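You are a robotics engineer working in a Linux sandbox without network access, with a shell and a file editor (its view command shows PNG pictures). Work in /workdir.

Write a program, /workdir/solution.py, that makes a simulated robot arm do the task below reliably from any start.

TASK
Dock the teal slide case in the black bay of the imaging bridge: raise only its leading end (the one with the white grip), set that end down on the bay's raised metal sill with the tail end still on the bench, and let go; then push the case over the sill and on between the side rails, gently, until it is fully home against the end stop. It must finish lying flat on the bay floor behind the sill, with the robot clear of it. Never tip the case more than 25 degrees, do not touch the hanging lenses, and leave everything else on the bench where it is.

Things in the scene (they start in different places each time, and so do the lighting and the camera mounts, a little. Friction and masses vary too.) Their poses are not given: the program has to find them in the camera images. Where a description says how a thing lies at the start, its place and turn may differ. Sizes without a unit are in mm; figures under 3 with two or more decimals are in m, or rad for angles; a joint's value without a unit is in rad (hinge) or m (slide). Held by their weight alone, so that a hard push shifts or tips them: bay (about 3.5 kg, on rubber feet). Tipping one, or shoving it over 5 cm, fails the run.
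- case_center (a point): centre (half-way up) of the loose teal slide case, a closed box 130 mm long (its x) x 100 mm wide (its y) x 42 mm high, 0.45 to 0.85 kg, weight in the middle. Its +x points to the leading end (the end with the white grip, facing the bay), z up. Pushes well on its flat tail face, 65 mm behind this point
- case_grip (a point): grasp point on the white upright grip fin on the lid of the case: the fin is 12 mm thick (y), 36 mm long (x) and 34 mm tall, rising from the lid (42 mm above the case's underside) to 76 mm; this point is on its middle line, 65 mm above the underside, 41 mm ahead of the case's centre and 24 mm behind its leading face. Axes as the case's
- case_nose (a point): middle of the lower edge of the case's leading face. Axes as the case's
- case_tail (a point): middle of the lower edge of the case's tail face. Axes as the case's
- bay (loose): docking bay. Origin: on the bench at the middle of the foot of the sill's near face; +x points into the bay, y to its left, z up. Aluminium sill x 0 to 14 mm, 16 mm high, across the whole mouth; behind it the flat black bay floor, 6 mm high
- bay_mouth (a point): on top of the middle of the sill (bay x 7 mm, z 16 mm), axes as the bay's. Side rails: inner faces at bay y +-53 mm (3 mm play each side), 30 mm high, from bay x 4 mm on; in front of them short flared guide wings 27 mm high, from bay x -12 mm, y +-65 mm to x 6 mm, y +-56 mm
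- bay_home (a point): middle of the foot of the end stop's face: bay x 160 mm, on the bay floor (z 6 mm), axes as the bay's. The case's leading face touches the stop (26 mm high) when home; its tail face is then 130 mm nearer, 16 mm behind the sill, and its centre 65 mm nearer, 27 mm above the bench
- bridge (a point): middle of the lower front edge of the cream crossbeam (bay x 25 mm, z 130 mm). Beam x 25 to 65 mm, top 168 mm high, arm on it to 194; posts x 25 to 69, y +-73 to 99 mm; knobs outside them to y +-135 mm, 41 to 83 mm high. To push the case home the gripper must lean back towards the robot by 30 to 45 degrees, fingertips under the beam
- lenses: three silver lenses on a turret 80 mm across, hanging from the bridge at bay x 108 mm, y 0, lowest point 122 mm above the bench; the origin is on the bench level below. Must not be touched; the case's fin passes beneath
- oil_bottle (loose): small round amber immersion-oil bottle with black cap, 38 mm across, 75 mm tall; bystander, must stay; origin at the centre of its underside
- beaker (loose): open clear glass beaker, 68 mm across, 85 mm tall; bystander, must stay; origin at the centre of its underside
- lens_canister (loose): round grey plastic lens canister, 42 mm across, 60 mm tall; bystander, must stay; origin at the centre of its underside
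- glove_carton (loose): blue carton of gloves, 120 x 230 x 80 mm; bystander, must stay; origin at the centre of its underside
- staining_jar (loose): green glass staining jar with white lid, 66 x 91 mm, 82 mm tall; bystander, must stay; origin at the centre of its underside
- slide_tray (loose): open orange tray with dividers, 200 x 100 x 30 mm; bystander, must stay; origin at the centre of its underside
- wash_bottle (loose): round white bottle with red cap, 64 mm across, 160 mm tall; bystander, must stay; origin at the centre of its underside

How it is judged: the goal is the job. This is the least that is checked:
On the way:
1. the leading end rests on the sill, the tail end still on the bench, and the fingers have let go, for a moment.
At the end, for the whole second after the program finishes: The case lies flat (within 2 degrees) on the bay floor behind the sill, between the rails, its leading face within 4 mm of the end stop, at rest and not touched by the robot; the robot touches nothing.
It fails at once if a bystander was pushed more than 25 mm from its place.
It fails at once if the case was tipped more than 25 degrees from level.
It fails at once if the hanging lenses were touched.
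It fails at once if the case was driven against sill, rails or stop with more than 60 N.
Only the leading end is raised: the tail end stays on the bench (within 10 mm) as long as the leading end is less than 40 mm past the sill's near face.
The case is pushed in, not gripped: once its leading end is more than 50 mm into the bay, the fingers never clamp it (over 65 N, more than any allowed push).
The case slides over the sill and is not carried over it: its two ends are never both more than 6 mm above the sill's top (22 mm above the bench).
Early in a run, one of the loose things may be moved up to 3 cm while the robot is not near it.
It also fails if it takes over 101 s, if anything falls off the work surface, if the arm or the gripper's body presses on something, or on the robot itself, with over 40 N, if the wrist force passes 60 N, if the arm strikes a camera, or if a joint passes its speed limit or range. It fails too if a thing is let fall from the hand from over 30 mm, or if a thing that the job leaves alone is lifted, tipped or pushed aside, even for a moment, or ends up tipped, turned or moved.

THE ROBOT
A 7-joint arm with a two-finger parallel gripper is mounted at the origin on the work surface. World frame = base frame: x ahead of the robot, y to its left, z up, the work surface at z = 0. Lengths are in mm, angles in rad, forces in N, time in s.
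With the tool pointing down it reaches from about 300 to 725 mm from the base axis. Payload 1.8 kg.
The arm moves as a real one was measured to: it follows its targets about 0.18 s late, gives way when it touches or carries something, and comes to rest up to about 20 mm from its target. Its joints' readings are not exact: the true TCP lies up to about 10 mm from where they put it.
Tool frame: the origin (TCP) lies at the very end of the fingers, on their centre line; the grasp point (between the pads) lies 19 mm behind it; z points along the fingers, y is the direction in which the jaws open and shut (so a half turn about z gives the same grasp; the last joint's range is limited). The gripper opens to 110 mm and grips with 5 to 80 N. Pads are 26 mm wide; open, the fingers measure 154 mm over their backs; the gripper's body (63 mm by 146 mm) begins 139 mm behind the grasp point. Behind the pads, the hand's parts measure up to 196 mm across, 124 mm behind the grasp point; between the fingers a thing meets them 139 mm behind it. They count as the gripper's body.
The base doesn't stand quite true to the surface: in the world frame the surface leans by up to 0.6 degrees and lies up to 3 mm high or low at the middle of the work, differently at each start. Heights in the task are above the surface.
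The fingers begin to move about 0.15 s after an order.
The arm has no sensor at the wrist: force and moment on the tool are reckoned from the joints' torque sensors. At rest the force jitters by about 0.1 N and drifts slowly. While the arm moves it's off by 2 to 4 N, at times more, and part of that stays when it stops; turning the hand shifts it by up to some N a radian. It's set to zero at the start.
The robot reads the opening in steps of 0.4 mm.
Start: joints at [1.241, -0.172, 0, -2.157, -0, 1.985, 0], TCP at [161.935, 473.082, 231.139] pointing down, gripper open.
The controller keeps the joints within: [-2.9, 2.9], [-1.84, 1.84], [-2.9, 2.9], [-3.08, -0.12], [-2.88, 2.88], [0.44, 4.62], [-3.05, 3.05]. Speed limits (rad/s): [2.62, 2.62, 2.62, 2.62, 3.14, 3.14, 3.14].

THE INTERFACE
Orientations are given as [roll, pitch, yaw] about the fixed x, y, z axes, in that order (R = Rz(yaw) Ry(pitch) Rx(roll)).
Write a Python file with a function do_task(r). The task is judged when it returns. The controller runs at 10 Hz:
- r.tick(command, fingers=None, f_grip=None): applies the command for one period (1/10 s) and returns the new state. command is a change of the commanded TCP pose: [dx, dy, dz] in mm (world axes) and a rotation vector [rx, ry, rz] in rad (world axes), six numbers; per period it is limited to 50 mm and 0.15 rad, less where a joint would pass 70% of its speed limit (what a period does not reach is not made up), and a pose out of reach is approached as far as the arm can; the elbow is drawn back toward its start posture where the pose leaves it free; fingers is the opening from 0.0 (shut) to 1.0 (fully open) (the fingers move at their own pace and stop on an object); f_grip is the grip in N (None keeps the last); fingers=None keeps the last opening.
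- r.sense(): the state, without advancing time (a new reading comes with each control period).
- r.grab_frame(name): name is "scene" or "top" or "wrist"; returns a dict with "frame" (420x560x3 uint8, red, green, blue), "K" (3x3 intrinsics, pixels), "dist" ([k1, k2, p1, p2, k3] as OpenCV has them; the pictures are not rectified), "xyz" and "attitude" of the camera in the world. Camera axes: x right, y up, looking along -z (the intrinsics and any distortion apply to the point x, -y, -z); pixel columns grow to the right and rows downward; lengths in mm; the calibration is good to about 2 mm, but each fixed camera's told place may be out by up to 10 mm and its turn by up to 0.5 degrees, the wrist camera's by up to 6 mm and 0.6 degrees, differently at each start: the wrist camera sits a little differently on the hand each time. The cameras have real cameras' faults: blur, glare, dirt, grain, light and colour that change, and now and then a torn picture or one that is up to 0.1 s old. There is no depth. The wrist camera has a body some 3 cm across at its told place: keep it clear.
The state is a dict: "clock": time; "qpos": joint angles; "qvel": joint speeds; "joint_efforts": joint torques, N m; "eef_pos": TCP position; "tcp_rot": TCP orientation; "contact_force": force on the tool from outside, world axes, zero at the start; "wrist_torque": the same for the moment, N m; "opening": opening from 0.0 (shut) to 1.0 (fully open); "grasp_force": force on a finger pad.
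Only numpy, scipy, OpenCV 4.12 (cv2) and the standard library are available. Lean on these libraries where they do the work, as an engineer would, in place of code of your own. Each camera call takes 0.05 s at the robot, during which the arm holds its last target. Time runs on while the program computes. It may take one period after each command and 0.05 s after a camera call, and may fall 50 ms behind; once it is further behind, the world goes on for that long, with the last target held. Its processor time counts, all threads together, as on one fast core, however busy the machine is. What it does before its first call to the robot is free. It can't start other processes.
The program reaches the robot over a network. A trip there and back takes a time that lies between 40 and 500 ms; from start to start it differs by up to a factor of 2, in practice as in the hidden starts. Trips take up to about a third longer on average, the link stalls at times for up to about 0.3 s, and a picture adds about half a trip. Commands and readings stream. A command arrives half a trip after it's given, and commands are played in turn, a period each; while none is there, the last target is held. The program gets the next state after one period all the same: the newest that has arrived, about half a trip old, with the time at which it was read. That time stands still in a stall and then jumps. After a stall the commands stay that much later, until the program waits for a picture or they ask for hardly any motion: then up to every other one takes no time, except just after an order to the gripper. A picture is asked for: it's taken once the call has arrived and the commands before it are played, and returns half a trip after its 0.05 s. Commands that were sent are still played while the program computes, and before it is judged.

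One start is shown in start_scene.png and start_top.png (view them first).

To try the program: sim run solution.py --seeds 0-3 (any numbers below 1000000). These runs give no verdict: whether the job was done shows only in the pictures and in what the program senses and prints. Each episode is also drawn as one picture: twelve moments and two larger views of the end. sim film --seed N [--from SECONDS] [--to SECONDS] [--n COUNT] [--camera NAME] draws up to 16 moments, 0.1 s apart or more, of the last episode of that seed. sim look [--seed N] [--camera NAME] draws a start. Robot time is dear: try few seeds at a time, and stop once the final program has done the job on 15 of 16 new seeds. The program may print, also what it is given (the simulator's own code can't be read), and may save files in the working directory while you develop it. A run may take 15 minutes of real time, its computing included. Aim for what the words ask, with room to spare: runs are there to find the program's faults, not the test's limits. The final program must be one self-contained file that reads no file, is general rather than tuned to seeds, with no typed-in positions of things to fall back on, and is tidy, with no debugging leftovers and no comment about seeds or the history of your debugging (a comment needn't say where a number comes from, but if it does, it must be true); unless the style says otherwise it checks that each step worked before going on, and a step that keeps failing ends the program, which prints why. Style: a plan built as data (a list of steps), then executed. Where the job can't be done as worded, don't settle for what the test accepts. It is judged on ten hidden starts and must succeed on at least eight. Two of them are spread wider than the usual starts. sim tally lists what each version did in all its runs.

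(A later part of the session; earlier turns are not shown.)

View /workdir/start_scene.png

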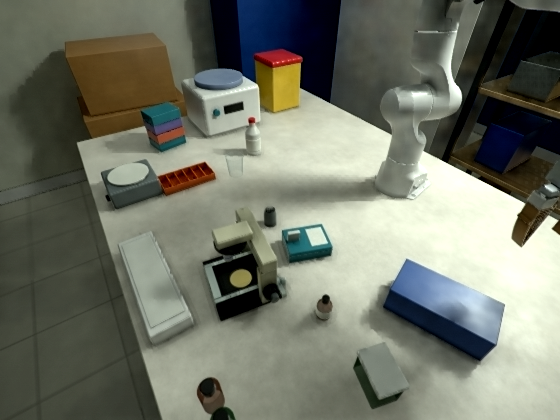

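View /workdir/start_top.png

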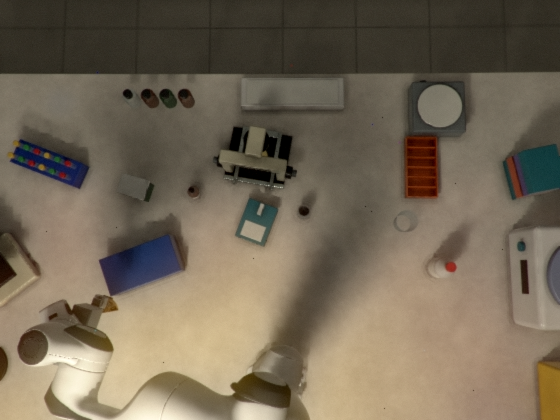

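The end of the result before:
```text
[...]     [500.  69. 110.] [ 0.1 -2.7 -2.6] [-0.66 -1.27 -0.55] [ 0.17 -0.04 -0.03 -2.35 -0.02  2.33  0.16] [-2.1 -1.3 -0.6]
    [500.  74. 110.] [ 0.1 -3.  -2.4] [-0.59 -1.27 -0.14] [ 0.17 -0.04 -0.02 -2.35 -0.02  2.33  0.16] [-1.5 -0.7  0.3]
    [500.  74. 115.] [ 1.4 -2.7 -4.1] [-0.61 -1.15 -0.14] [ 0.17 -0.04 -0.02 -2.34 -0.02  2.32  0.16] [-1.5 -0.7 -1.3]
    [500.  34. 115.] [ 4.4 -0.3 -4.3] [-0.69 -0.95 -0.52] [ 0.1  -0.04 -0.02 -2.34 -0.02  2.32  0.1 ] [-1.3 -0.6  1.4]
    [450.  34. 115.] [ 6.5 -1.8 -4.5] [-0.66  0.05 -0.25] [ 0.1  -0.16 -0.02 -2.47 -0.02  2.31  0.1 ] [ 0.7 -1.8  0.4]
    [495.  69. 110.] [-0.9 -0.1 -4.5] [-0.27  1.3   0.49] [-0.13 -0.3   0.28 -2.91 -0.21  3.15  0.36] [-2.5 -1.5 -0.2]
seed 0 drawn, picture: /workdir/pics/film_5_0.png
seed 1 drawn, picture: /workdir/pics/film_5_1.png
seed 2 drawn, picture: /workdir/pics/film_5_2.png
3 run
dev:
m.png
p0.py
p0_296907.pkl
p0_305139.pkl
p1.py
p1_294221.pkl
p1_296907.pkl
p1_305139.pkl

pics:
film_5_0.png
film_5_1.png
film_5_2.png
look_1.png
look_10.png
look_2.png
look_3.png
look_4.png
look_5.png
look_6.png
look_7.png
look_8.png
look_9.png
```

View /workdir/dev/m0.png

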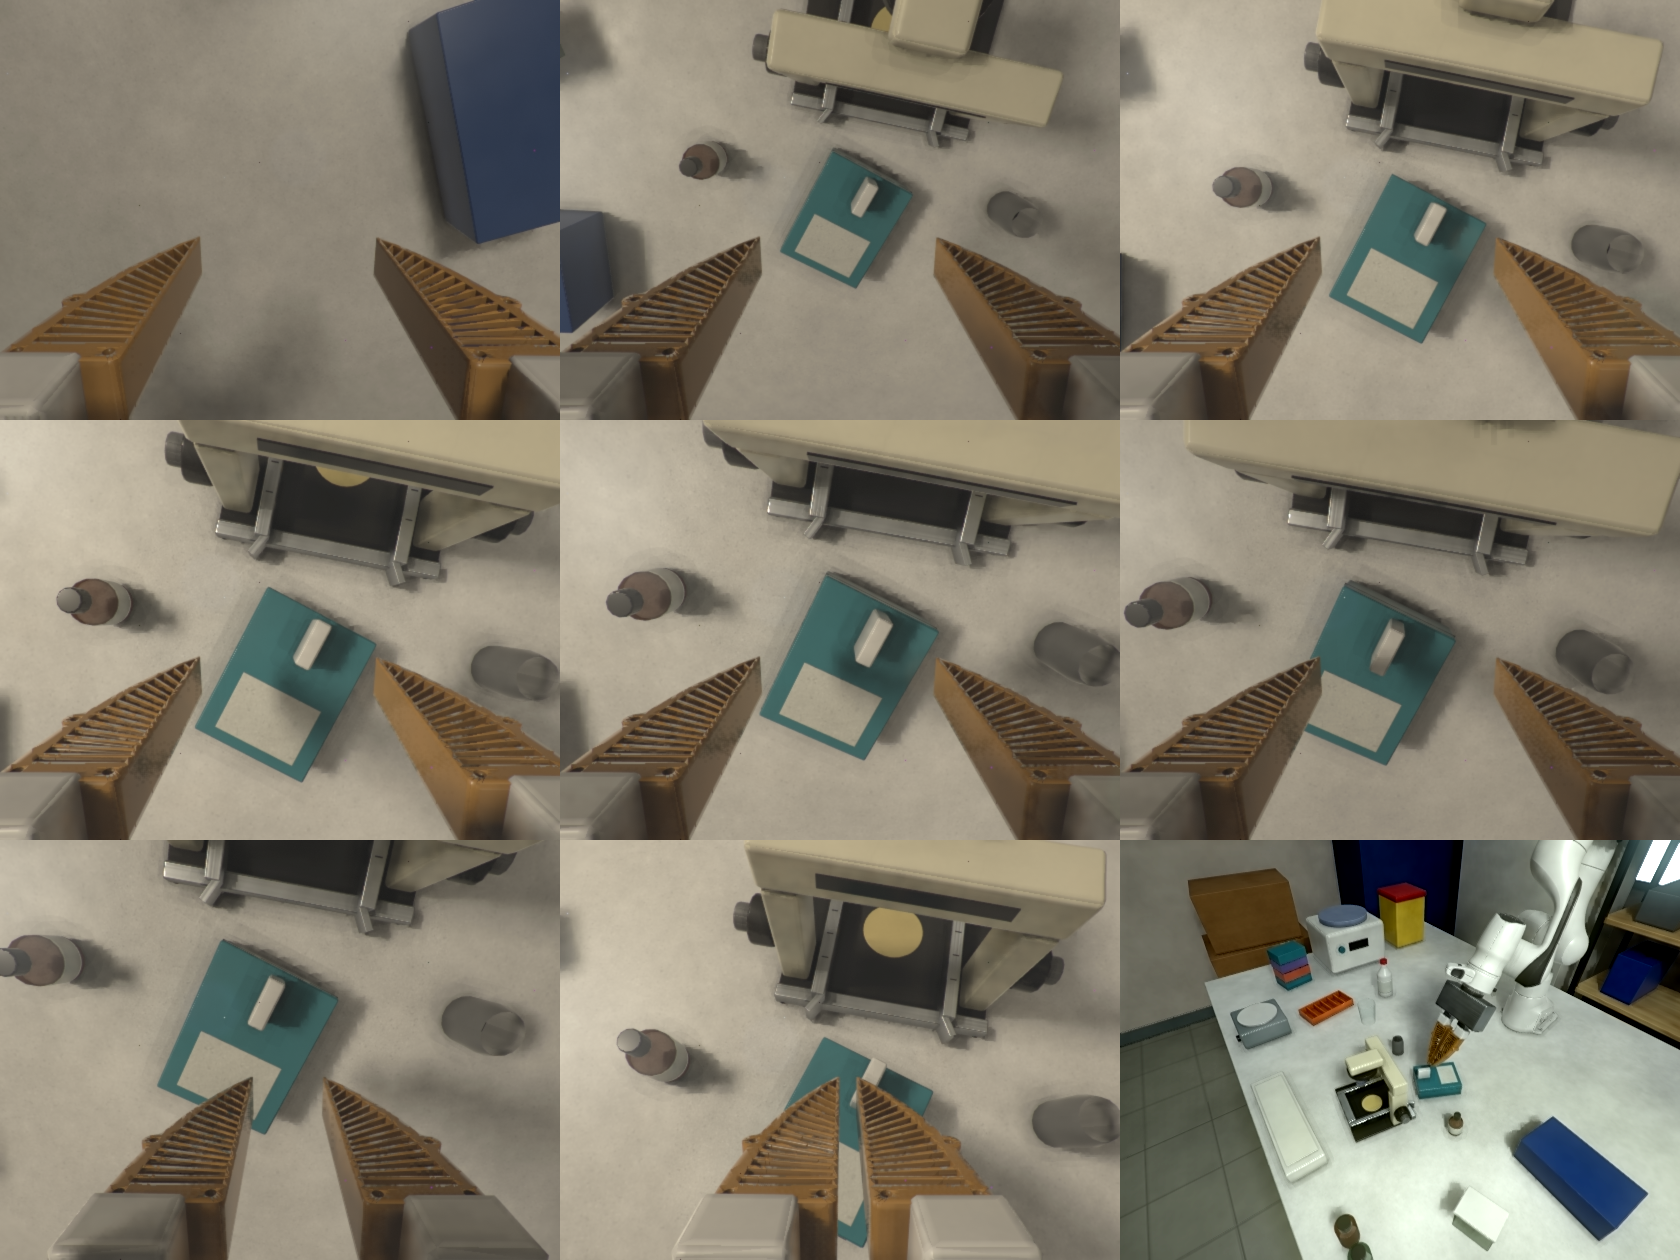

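```bash
cd /workdir; python3 -c "
import cv2,numpy as np,pickle,glob
A=[pickle.load(open(fn,'rb'))[1] for fn in sorted(glob.glob('dev/p1_*.pkl'))]
z=lambda p,s:cv2.resize(p['frame'][...,::-1],None,fx=s,fy=s,interpolation=cv2.INTER_CUBIC)
cv2.imwrite('dev/a.png',z(A[0][9],3));cv2.imwrite('dev/b.png',z(A[1][5],3))
"
```

View /workdir/dev/a.png

View /workdir/dev/b.png

View /workdir/dev/m1.png

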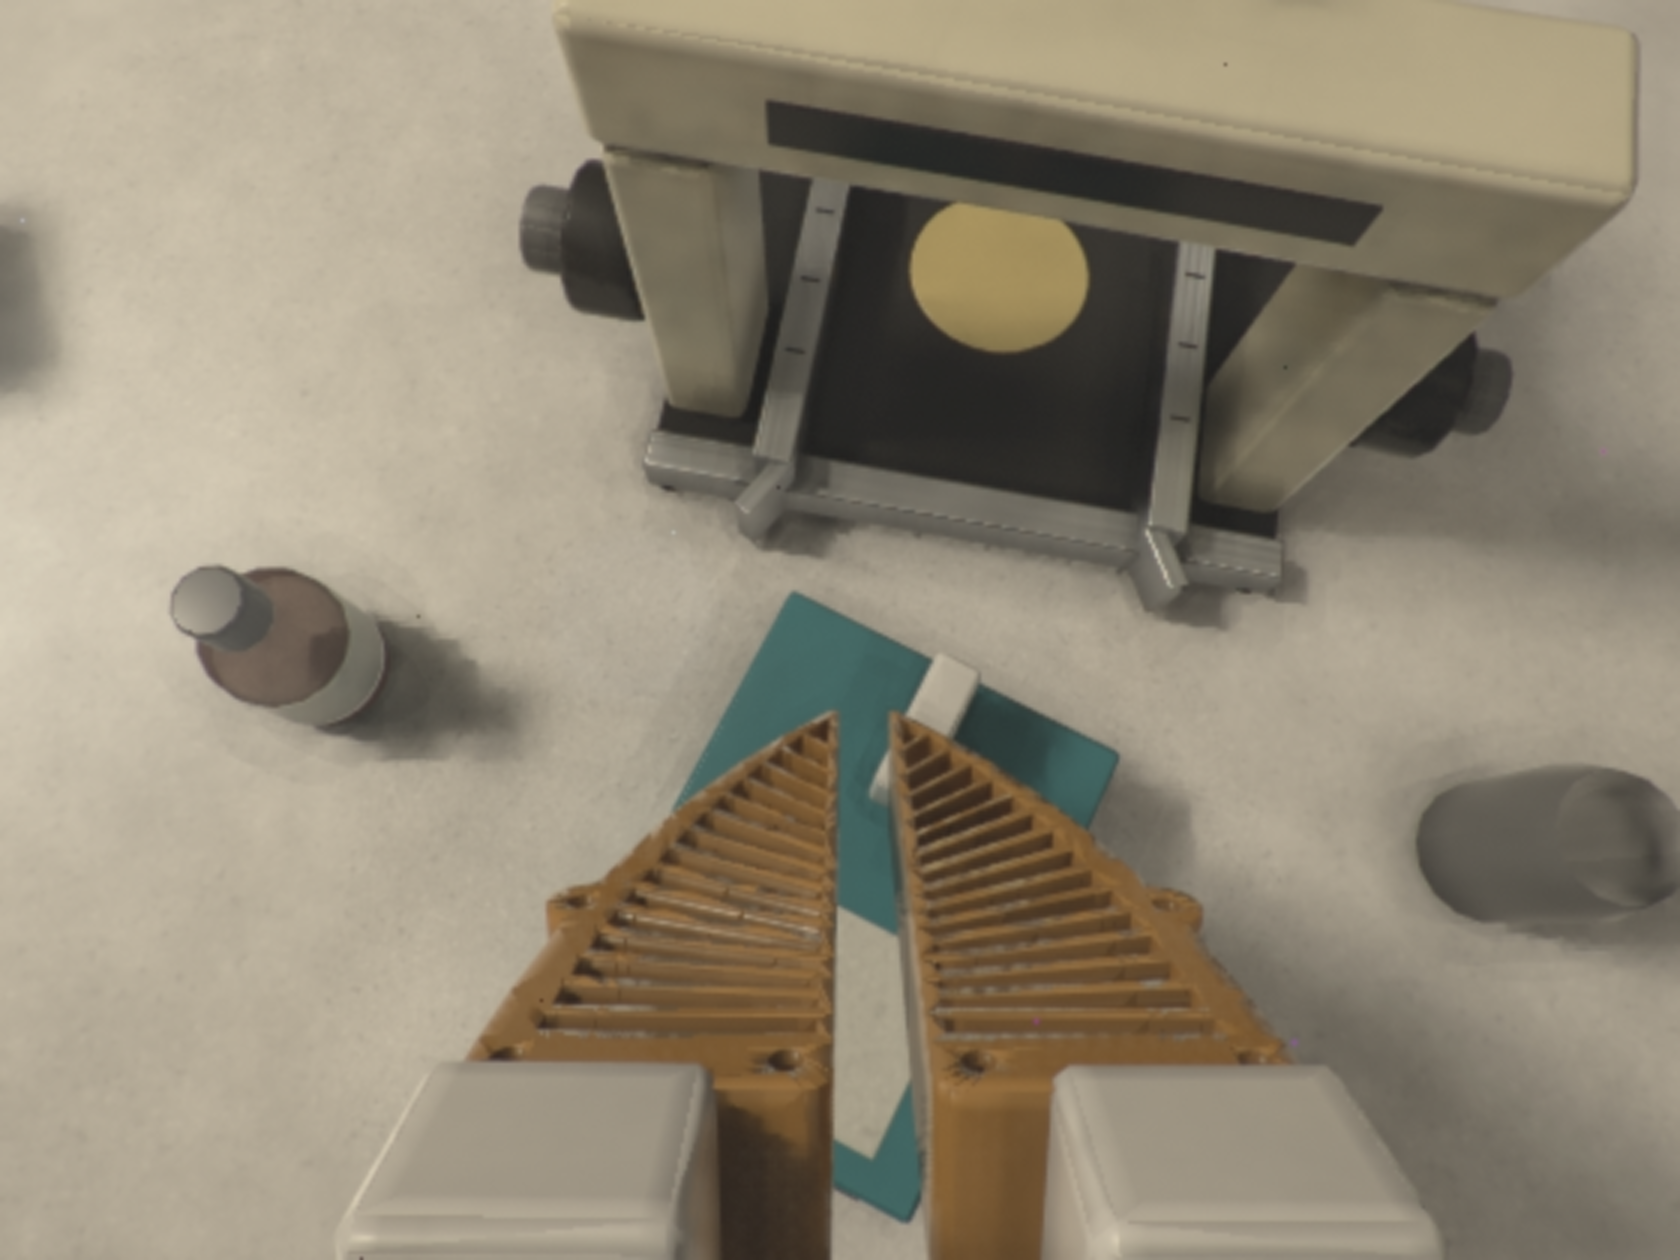

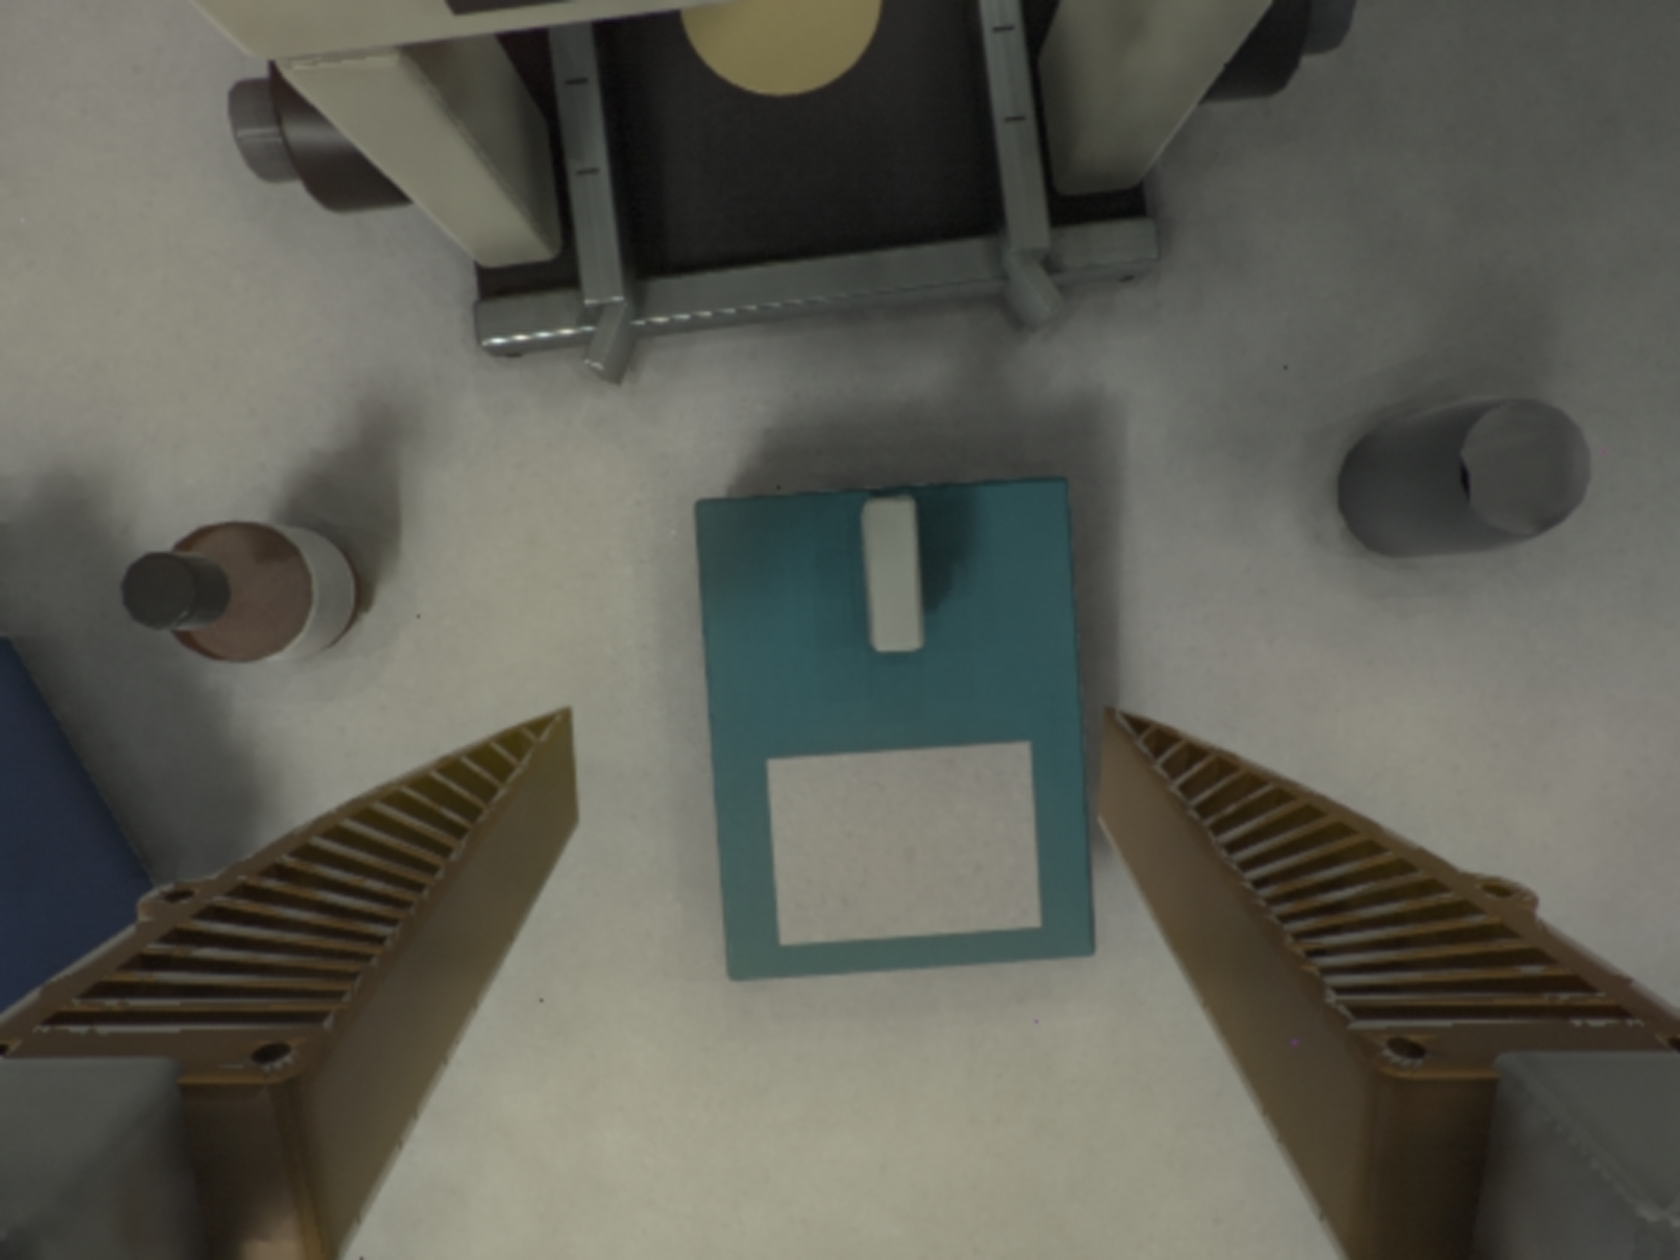

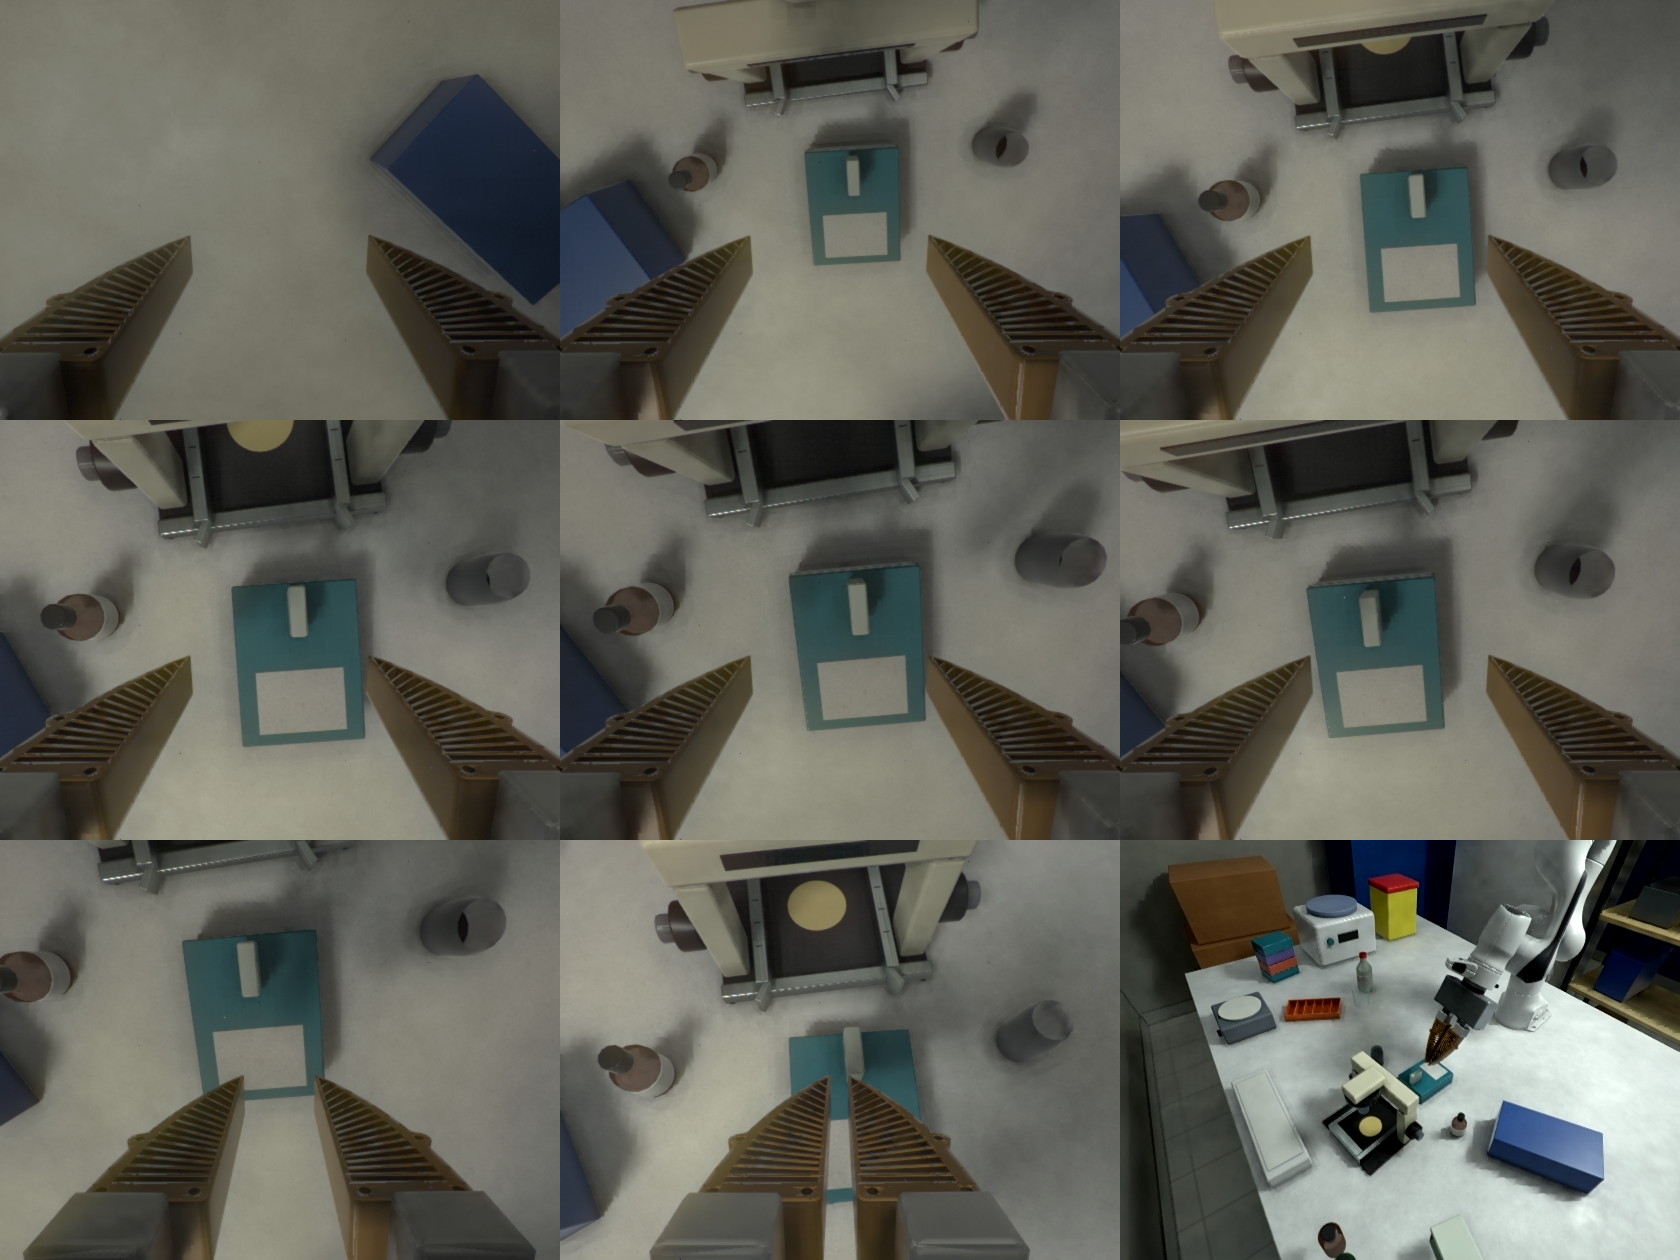

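```bash
cd /workdir; cat > dev/pl.py <<'E'
import numpy as np,pickle,glob
from scipy.spatial.transform import Rotation as Ro
np.set_printoptions(precision=2,suppress=True,linewidth=200)
log,pics=pickle.load(open('dev/p1_296907.pkl','rb'))
for i,(cp,cr,s) in enumerate(log):
    if i>35 and i%2==0: print(i,round(s['clock'],2),cp,s['eef_pos']-cp,np.degrees((Ro.from_euler('xyz',s['tcp_rot'])*Ro.from_rotvec(cr).inv()).as_rotvec()),s['contact_force'])
for p in pics[2:-1]:
    s=p['s'];R=Ro.from_euler('xyz',s['tcp_rot']);print(R.inv().apply(p['xyz']-s['eef_pos']),np.degrees((R.inv()*Ro.from_euler('xyz',p['attitude'])).as_euler('xyz')),s['opening'],s['clock'])
E
python3 dev/pl.py; python3 -c "import matplotlib"
```

```text
36 5.42 [497.64  97.45 222.43] [-34.2   90.65  12.89] [-0.05  1.34 13.5 ] [-2.17  0.    0.22]
38 5.62 [502.99  84.07 220.29] [-26.82  67.84  10.09] [ 0.1   1.27 10.46] [-3.58  0.34 -0.11]
40 5.82 [503.72  82.26 220.  ] [-17.87  38.37   7.22] [0.3  1.08 6.49] [-2.86  0.37 -0.5 ]
42 6.02 [503.72  82.26 220.  ] [-10.64  14.61   5.25] [0.35 0.88 3.31] [-2.92  0.67 -0.59]
44 6.22 [503.72  82.26 220.  ] [-6.23  0.44  2.11] [0.24 0.86 1.51] [-3.91  0.99 -0.05]
46 6.42 [503.72  82.26 220.  ] [-5.39 -2.59  0.72] [0.1  0.9  1.13] [-4.41  1.4  -0.06]
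48 6.61 [503.72  82.26 220.  ] [-5.5  -1.52  0.97] [-0.05  0.85  1.16] [-3.22  1.26 -0.23]
50 7.47 [503.47  82.26 219.24] [-4.87 -3.42  2.06] [-0.49  0.92  1.03] [-3.13  0.98  0.27]
52 7.67 [501.64  82.26 213.76] [-3.04 -3.5   7.53] [-0.5   2.23  1.02] [-3.09  0.97  0.32]
54 7.88 [498.53  82.26 204.44] [ 0.08 -3.49 16.85] [-0.52  4.46  1.01] [-3.02  0.96  0.31]
56 8.07 [494.72  82.26 193.  ] [ 5.5  -3.17 27.93] [-0.56  6.88  1.01] [-3.33  0.8   1.4 ]
58 8.27 [490.76  82.26 181.12] [13.26 -1.49 32.06] [-0.48  8.62  1.05] [-4.    0.48  0.66]
60 8.47 [487.23  82.26 170.52] [17.25  1.72 28.97] [-0.07  9.26  0.92] [-2.96  0.76  0.77]
62 8.67 [484.69  82.26 162.92] [16.7   2.77 25.15] [0.09 8.62 0.85] [-3.29  0.22  0.62]
64 8.88 [483.72  82.26 160.  ] [12.45  2.8  16.21] [0.11 6.41 0.82] [-3.69  0.59  0.93]
66 9.07 [483.72  82.26 160.  ] [7.06 2.74 5.54] [0.12 3.98 0.82] [-2.86 -0.28 -0.36]
68 9.27 [483.72  82.26 160.  ] [ 2.49  2.6  -2.01] [0.14 2.38 0.83] [-3.62  1.2  -0.84]
70 9.47 [483.72  82.26 160.  ] [-0.82  2.3  -5.01] [0.17 1.74 0.85] [-3.18  0.41 -0.3 ]
72 9.68 [483.72  82.26 160.  ] [-0.95  1.71 -4.14] [0.11 1.57 0.81] [-2.8   1.02  0.14]
74 9.88 [483.72  82.26 160.  ] [-0.71  1.27 -3.83] [0.02 1.51 0.79] [-3.78  1.01  0.16]
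76 10.72 [483.72  82.26 154.8 ] [-0.43  0.21  1.56] [-0.24  1.44  0.76] [-3.18  0.67 -0.02]
78 10.93 [483.72  82.26 142.4 ] [-0.43  0.2  13.96] [-0.24  1.44  0.76] [-3.23  0.61  0.08]
80 11.13 [483.72  82.26 127.6 ] [-0.37  0.17 28.49] [-0.24  1.39  0.76] [-3.08  0.7  -0.02]
82 11.32 [483.72  82.26 115.2 ] [-1.07  0.03 37.66] [-0.2   1.14  0.78] [-2.98  0.21  0.17]
84 11.53 [483.72  82.26 110.  ] [-3.16 -0.22 34.37] [-0.1   0.83  0.82] [-2.67  0.04  0.42]
86 11.73 [483.72  82.26 110.  ] [-4.3  -0.29 19.7 ] [-0.04  0.77  0.88] [-3.09  0.55 -1.14]
88 11.93 [483.72  82.26 110.  ] [-4.53 -0.31  6.26] [-0.05  0.92  0.9 ] [-3.24 -0.12 -0.15]
90 12.13 [483.72  82.26 110.  ] [-4.38 -0.38 -0.1 ] [-0.11  1.1   0.91] [-3.26 -0.16  0.04]
92 12.33 [483.72  82.26 110.  ] [-4.21 -0.48 -0.45] [-0.15  1.08  0.91] [-3.22 -0.2   0.41]
94 12.53 [483.72  82.26 110.  ] [-4.14 -0.61 -0.41] [-0.18  1.07  0.91] [-3.43 -0.    0.63]
96 13.38 [483.72  82.26 110.  ] [-4.01 -1.01 -0.35] [-0.27 -0.45  0.91] [-3.59  0.29  0.93]
98 13.58 [483.72  82.26 110.  ] [-4.01 -1.02 -0.35] [-0.24 -4.    0.92] [-3.75  0.18  0.94]
100 13.78 [483.72  82.26 110.  ] [-4.01 -1.05 -0.35] [-0.21 -8.24  0.93] [-3.57  0.32  0.67]
102 13.97 [483.72  82.26 110.  ] [-4.19 -1.1  -0.66] [ -0.14 -11.5    0.73] [-3.84  0.7   0.53]
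104 14.18 [483.72  82.26 110.  ] [-7.14 -1.94 -0.29] [-0.3  -9.97 -0.22] [-3.29  0.95  0.01]
106 14.38 [483.72  82.26 110.  ] [-6.64 -0.76  1.56] [-0.43 -5.96 -0.42] [-4.59  0.31 -0.84]
108 14.58 [483.72  82.26 110.  ] [-4.   -0.57  0.63] [-0.53 -2.8  -0.44] [-3.07  1.14 -0.12]
110 14.78 [483.72  82.26 110.  ] [-0.3  -0.68 -2.04] [-0.6  -1.5  -0.45] [-3.09  0.51  0.28]
112 14.98 [483.72  82.26 110.  ] [ 0.45 -0.66 -3.45] [-0.64 -1.26 -0.45] [-3.62  1.29  0.32]
114 15.18 [483.72  82.26 110.  ] [ 0.42 -0.78 -3.36] [-0.64 -1.24 -0.46] [-3.78  0.86  0.52]
116 16.02 [485.48  82.26 110.  ] [-1.19 -1.49 -3.31] [-0.63 -1.24 -0.49] [-4.08  0.88 -0.09]
118 16.23 [488.2   82.26 110.  ] [-3.91 -1.49 -3.31] [-0.63 -1.24 -0.49] [-4.21  0.86 -0.08]
120 16.43 [488.72  82.26 110.  ] [-4.33 -1.51 -3.23] [-0.63 -1.25 -0.49] [-4.03  0.47 -0.17]
122 16.62 [488.72  82.26 110.  ] [-3.15 -1.72 -2.37] [-0.61 -1.31 -0.5 ] [-4.43  1.17  0.24]
124 16.81 [488.72  82.26 110.  ] [-1.08 -1.95 -1.89] [-0.61 -1.35 -0.51] [-4.7   0.4   0.32]
126 17.02 [488.72  82.26 110.  ] [ 0.04 -2.11 -2.34] [-0.61 -1.32 -0.52] [-4.61  0.45  0.21]
128 17.23 [488.72  82.26 110.  ] [ 0.12 -2.22 -2.57] [-0.62 -1.29 -0.53] [-4.69  0.94  0.37]
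130 17.43 [488.72  82.78 110.  ] [ 0.16 -2.88 -2.53] [-0.61 -1.29 -0.53] [-4.41  0.8   0.27]
132 17.62 [488.72  85.5  110.  ] [ 0.19 -5.75 -2.53] [-0.61 -1.29 -0.54] [-4.51  0.97  0.37]
134 17.82 [488.72  87.26 110.  ] [ 0.21 -7.63 -2.52] [-0.61 -1.29 -0.55] [-4.41  1.19  0.36]
136 18.02 [488.72  87.26 110.  ] [ 0.17 -6.89 -2.45] [-0.59 -1.3  -0.49] [-4.62  0.96  0.24]
138 18.23 [488.72  87.26 110.  ] [ 0.1  -4.46 -2.32] [-0.55 -1.3  -0.28] [-4.05 -0.78  0.7 ]
140 18.42 [488.72  87.26 110.  ] [ 0.14 -2.95 -2.35] [-0.54 -1.3  -0.15] [-3.87 -0.41  0.77]
142 18.62 [488.72  87.26 110.  ] [ 0.19 -2.87 -2.43] [-0.54 -1.29 -0.14] [-3.86 -0.64  0.57]
144 18.82 [488.72  87.26 110.  ] [ 0.2  -2.87 -2.43] [-0.54 -1.29 -0.14] [-3.86 -0.63  0.62]
146 19.02 [488.72  87.26 111.76] [ 0.2  -2.87 -4.18] [-0.54 -1.29 -0.14] [-3.91 -0.72  0.8 ]
148 19.22 [488.72  87.26 114.48] [ 0.2  -2.87 -6.9 ] [-0.54 -1.29 -0.14] [-3.76 -0.87  0.65]
150 19.43 [488.72  87.26 115.  ] [ 0.19 -2.87 -7.34] [-0.54 -1.28 -0.14] [-3.71 -0.83  0.58]
152 19.62 [488.72  87.26 115.  ] [ 0.41 -2.81 -6.35] [-0.55 -1.21 -0.14] [-3.89 -0.82  0.24]
154 19.82 [488.72  87.26 115.  ] [ 1.18 -2.64 -4.66] [-0.56 -1.17 -0.14] [-4.24 -0.93 -0.22]
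156 20.02 [488.72  87.26 115.  ] [ 1.54 -2.56 -4.08] [-0.56 -1.18 -0.14] [-3.99 -0.84 -0.5 ]
158 20.23 [488.72  87.26 115.  ] [ 1.48 -2.58 -4.09] [-0.56 -1.17 -0.14] [-3.99 -0.83 -0.37]
160 20.43 [488.72  87.13 115.  ] [ 1.48 -2.45 -4.09] [-0.57 -1.17 -0.14] [-3.93 -0.88 -0.59]
162 20.62 [488.72  86.14 115.  ] [ 1.48 -1.46 -4.09] [-0.57 -1.17 -0.14] [-4.12 -0.99 -0.5 ]
164 20.82 [488.72  84.3  115.  ] [ 1.48  0.38 -4.09] [-0.57 -1.17 -0.14] [-4.04 -1.02 -0.51]
166 21.01 [488.72  81.74 115.  ] [ 1.49  2.81 -4.1 ] [-0.57 -1.17 -0.16] [-3.92 -0.82 -0.52]
168 21.22 [488.72  78.62 115.  ] [ 1.58  5.15 -4.11] [-0.57 -1.16 -0.25] [-3.1  -1.09 -0.5 ]
170 21.43 [488.72  75.07 115.  ] [ 1.77  7.16 -4.13] [-0.57 -1.15 -0.43] [-3.48  0.02  0.04]
172 21.62 [488.72  71.24 115.  ] [ 2.01  8.97 -4.15] [-0.58 -1.13 -0.52] [-3.24  0.61  0.34]
174 21.82 [488.72  67.26 115.  ] [ 2.35 10.05 -4.18] [-0.59 -1.11 -0.53] [-2.91  1.41  0.55]
176 22.02 [488.72  63.28 115.  ] [ 2.7  10.99 -4.22] [-0.6  -1.08 -0.52] [-3.76  0.84 -0.39]
178 22.23 [488.72  59.45 115.  ] [ 3.09 11.28 -4.25] [-0.61 -1.06 -0.5 ] [-3.08  0.7   0.04]
180 22.43 [488.72  55.9  115.  ] [ 3.47 11.29 -4.29] [-0.62 -1.03 -0.49] [-3.34  1.15 -0.06]
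182 22.62 [488.72  52.78 115.  ] [ 3.82 10.87 -4.32] [-0.63 -1.01 -0.48] [-3.76  1.71  0.67]
184 22.82 [488.72  50.22 115.  ] [ 4.22  9.44 -4.35] [-0.63 -0.99 -0.49] [-2.56  1.16  0.54]
186 23.02 [488.72  48.38 115.  ] [ 4.54  7.76 -4.37] [-0.63 -0.97 -0.49] [-3.55  2.24  0.94]
188 23.23 [488.72  47.39 115.  ] [ 4.8   5.73 -4.39] [-0.64 -0.95 -0.5 ] [-2.39  1.85  0.45]
190 23.43 [488.72  47.26 115.  ] [ 5.    3.4  -4.41] [-0.64 -0.94 -0.5 ] [-2.62  1.48  0.39]
192 23.62 [488.72  47.26 115.  ] [ 5.13  1.69 -4.42] [-0.64 -0.93 -0.5 ] [-2.8   1.85  0.38]
194 23.82 [488.72  47.26 115.  ] [ 5.22  0.6  -4.43] [-0.65 -0.92 -0.51] [-2.12  1.27  0.24]
196 24.02 [488.72  47.26 115.  ] [ 5.25  0.28 -4.43] [-0.65 -0.92 -0.51] [-2.47  1.62 -0.07]
198 24.22 [488.72  47.26 115.  ] [ 5.26  0.11 -4.43] [-0.65 -0.92 -0.52] [-2.62  1.67 -0.02]
200 25.06 [488.56  47.26 115.  ] [ 5.5  -0.67 -4.43] [-0.65 -0.92 -0.55] [-2.69  1.71 -0.12]
202 25.27 [487.32  47.26 115.  ] [ 6.74 -0.67 -4.43] [-0.65 -0.92 -0.55] [-2.56  1.5   0.12]
204 25.46 [485.02  47.26 115.  ] [ 9.04 -0.67 -4.43] [-0.65 -0.92 -0.55] [-2.65  1.58  0.05]
206 25.67 [481.82  47.26 115.  ] [12.16 -0.73 -4.45] [-0.65 -0.91 -0.55] [-2.38  1.67  0.08]
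208 25.86 [477.92  47.26 115.  ] [15.78 -0.85 -4.53] [-0.65 -0.86 -0.56] [-2.44  1.85 -0.04]
210 26.06 [473.48  47.26 115.  ] [19.69 -0.92 -4.67] [-0.67 -0.77 -0.56] [-1.85  1.15 -0.18]
212 26.27 [468.69  47.26 115.  ] [23.1  -1.05 -5.49] [-0.68 -0.64 -0.56] [-2.03  1.11 -0.16]
214 26.47 [463.72  47.26 115.  ] [24.49 -1.37 -6.27] [-0.69 -0.48 -0.56] [-2.43  0.34 -0.59]
216 26.67 [458.75  47.26 115.  ] [24.83 -1.52 -6.06] [-0.68 -0.41 -0.52] [-2.1  -0.05  0.39]
218 26.86 [453.96  47.26 115.  ] [24.65 -1.44 -5.71] [-0.67 -0.36 -0.46] [-2.32  0.13  0.51]
220 27.07 [449.52  47.26 115.  ] [23.45 -1.42 -5.53] [-0.66 -0.28 -0.39] [-2.26  0.39 -0.02]
222 27.27 [445.62  47.26 115.  ] [21.99 -1.45 -5.4 ] [-0.66 -0.21 -0.34] [-2.4   0.31 -0.96]
224 27.46 [442.42  47.26 115.  ] [20.25 -1.48 -5.27] [-0.66 -0.16 -0.28] [-2.78  0.35 -0.95]
226 27.66 [440.12  47.26 115.  ] [17.77 -1.53 -5.11] [-0.65 -0.11 -0.23] [-2.97  0.38 -0.  ]
228 27.86 [438.88  47.26 115.  ] [14.79 -1.59 -4.95] [-0.65 -0.08 -0.18] [-2.14  1.26  0.39]
230 28.06 [438.72  47.26 115.  ] [11.47 -1.65 -4.81] [-0.65 -0.06 -0.14] [-1.89  0.76  0.04]
232 28.26 [438.72  47.26 115.  ] [ 8.89 -1.69 -4.66] [-0.64 -0.06 -0.12] [-1.62  0.68 -0.34]
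234 28.45 [438.72  47.26 115.  ] [ 7.45 -1.73 -4.53] [-0.64 -0.06 -0.1 ] [-1.66 -0.13 -0.18]
236 28.66 [438.72  47.26 115.  ] [ 6.98 -1.74 -4.44] [-0.64 -0.07 -0.1 ] [-1.64 -0.06 -0.52]
238 28.86 [438.72  47.26 115.  ] [ 6.96 -1.73 -4.45] [-0.64 -0.07 -0.09] [-1.64 -0.01 -0.4 ]
240 29.72 [439.05  47.51 114.96] [ 6.63 -1.96 -4.41] [-0.64  0.16 -0.09] [-1.5   0.17 -0.48]
242 29.92 [441.45  49.39 114.7 ] [ 4.22 -3.83 -4.15] [-0.64  1.85 -0.1 ] [-1.47  0.07 -0.4 ]
244 30.12 [445.75  52.73 114.22] [-0.08 -7.17 -3.67] [-0.64  4.86 -0.12] [-1.57  0.12 -0.48]
246 30.32 [451.4   57.12 113.59] [ -6.54 -11.25  -3.07] [-0.65  8.82 -0.09] [-2.08  0.51 -0.83]
248 30.52 [457.86  62.14 112.87] [-12.7  -14.17  -2.01] [-0.6  12.42  0.17] [-1.59  1.47 -0.08]
250 30.72 [464.58  67.38 112.13] [-13.86 -14.75  -2.01] [-0.38 14.14  0.72] [-3.26  0.92 -0.15]
252 30.92 [471.04  72.4  111.41] [-14.31 -13.29  -2.53] [ 0.01 14.74  0.93] [-2.95 -0.35 -0.81]
254 31.12 [476.69  76.79 110.78] [-13.79 -10.61  -2.83] [ 0.27 14.18  0.88] [-4.02  0.39 -0.01]
256 31.32 [480.99  80.13 110.3 ] [-12.01  -8.57  -3.13] [ 0.18 12.44  0.82] [-4.81 -0.81 -1.15]
258 31.52 [483.39  82.01 110.04] [-8.96 -5.75 -3.59] [0.08 9.59 0.76] [-4.72 -0.09 -1.01]
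260 31.72 [483.72  82.26 110.  ] [-4.92 -1.79 -4.21] [0.03 5.93 0.72] [-5.12  0.59 -1.12]
262 31.9 [483.72  82.26 110.  ] [-2.39  0.84 -4.29] [-0.04  3.23  0.67] [-5.05  0.77 -1.53]
264 32.12 [483.72  82.26 110.  ] [-1.32  1.62 -4.84] [-0.16  1.62  0.6 ] [-4.52  0.58 -1.39]
266 32.31 [483.72  82.26 110.  ] [-1.09  0.7  -5.05] [-0.24  1.4   0.53] [-4.61  0.49 -0.68]
268 32.52 [483.72  82.26 110.  ] [-0.9   0.37 -4.93] [-0.24  1.37  0.5 ] [-4.9   0.91 -0.59]
[  80.79   -4.24 -221.64] [165.74  -0.02  89.98] 1.0002533936651583 1.7167
[  80.78   -4.26 -221.7 ] [165.73  -0.12  89.96] 1.0002533936651583 7.375
[  80.79   -4.26 -221.59] [165.72  -0.09  89.99] 1.0002533936651583 10.525
[  80.79   -4.24 -221.63] [165.73  -0.04  89.99] 1.0002533936651583 13.175
[  80.76   -4.46 -221.65] [165.74  -0.01  89.97] 1.0002533936651583 15.825
[  80.77   -4.44 -221.65] [165.74  -0.02  89.97] 1.0002533936651583 24.9667
[  80.79   -4.25 -221.64] [165.74  -0.02  89.98] 0.4013755656108597 29.6
[  80.79   -4.24 -221.64] [165.74  -0.02  89.98] 0.09875113122171945 33.2583
Traceback (most recent call last):
  File "<string>", line 1, in <module>
    import matplotlib
ModuleNotFoundError: No module named 'matplotlib'
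```

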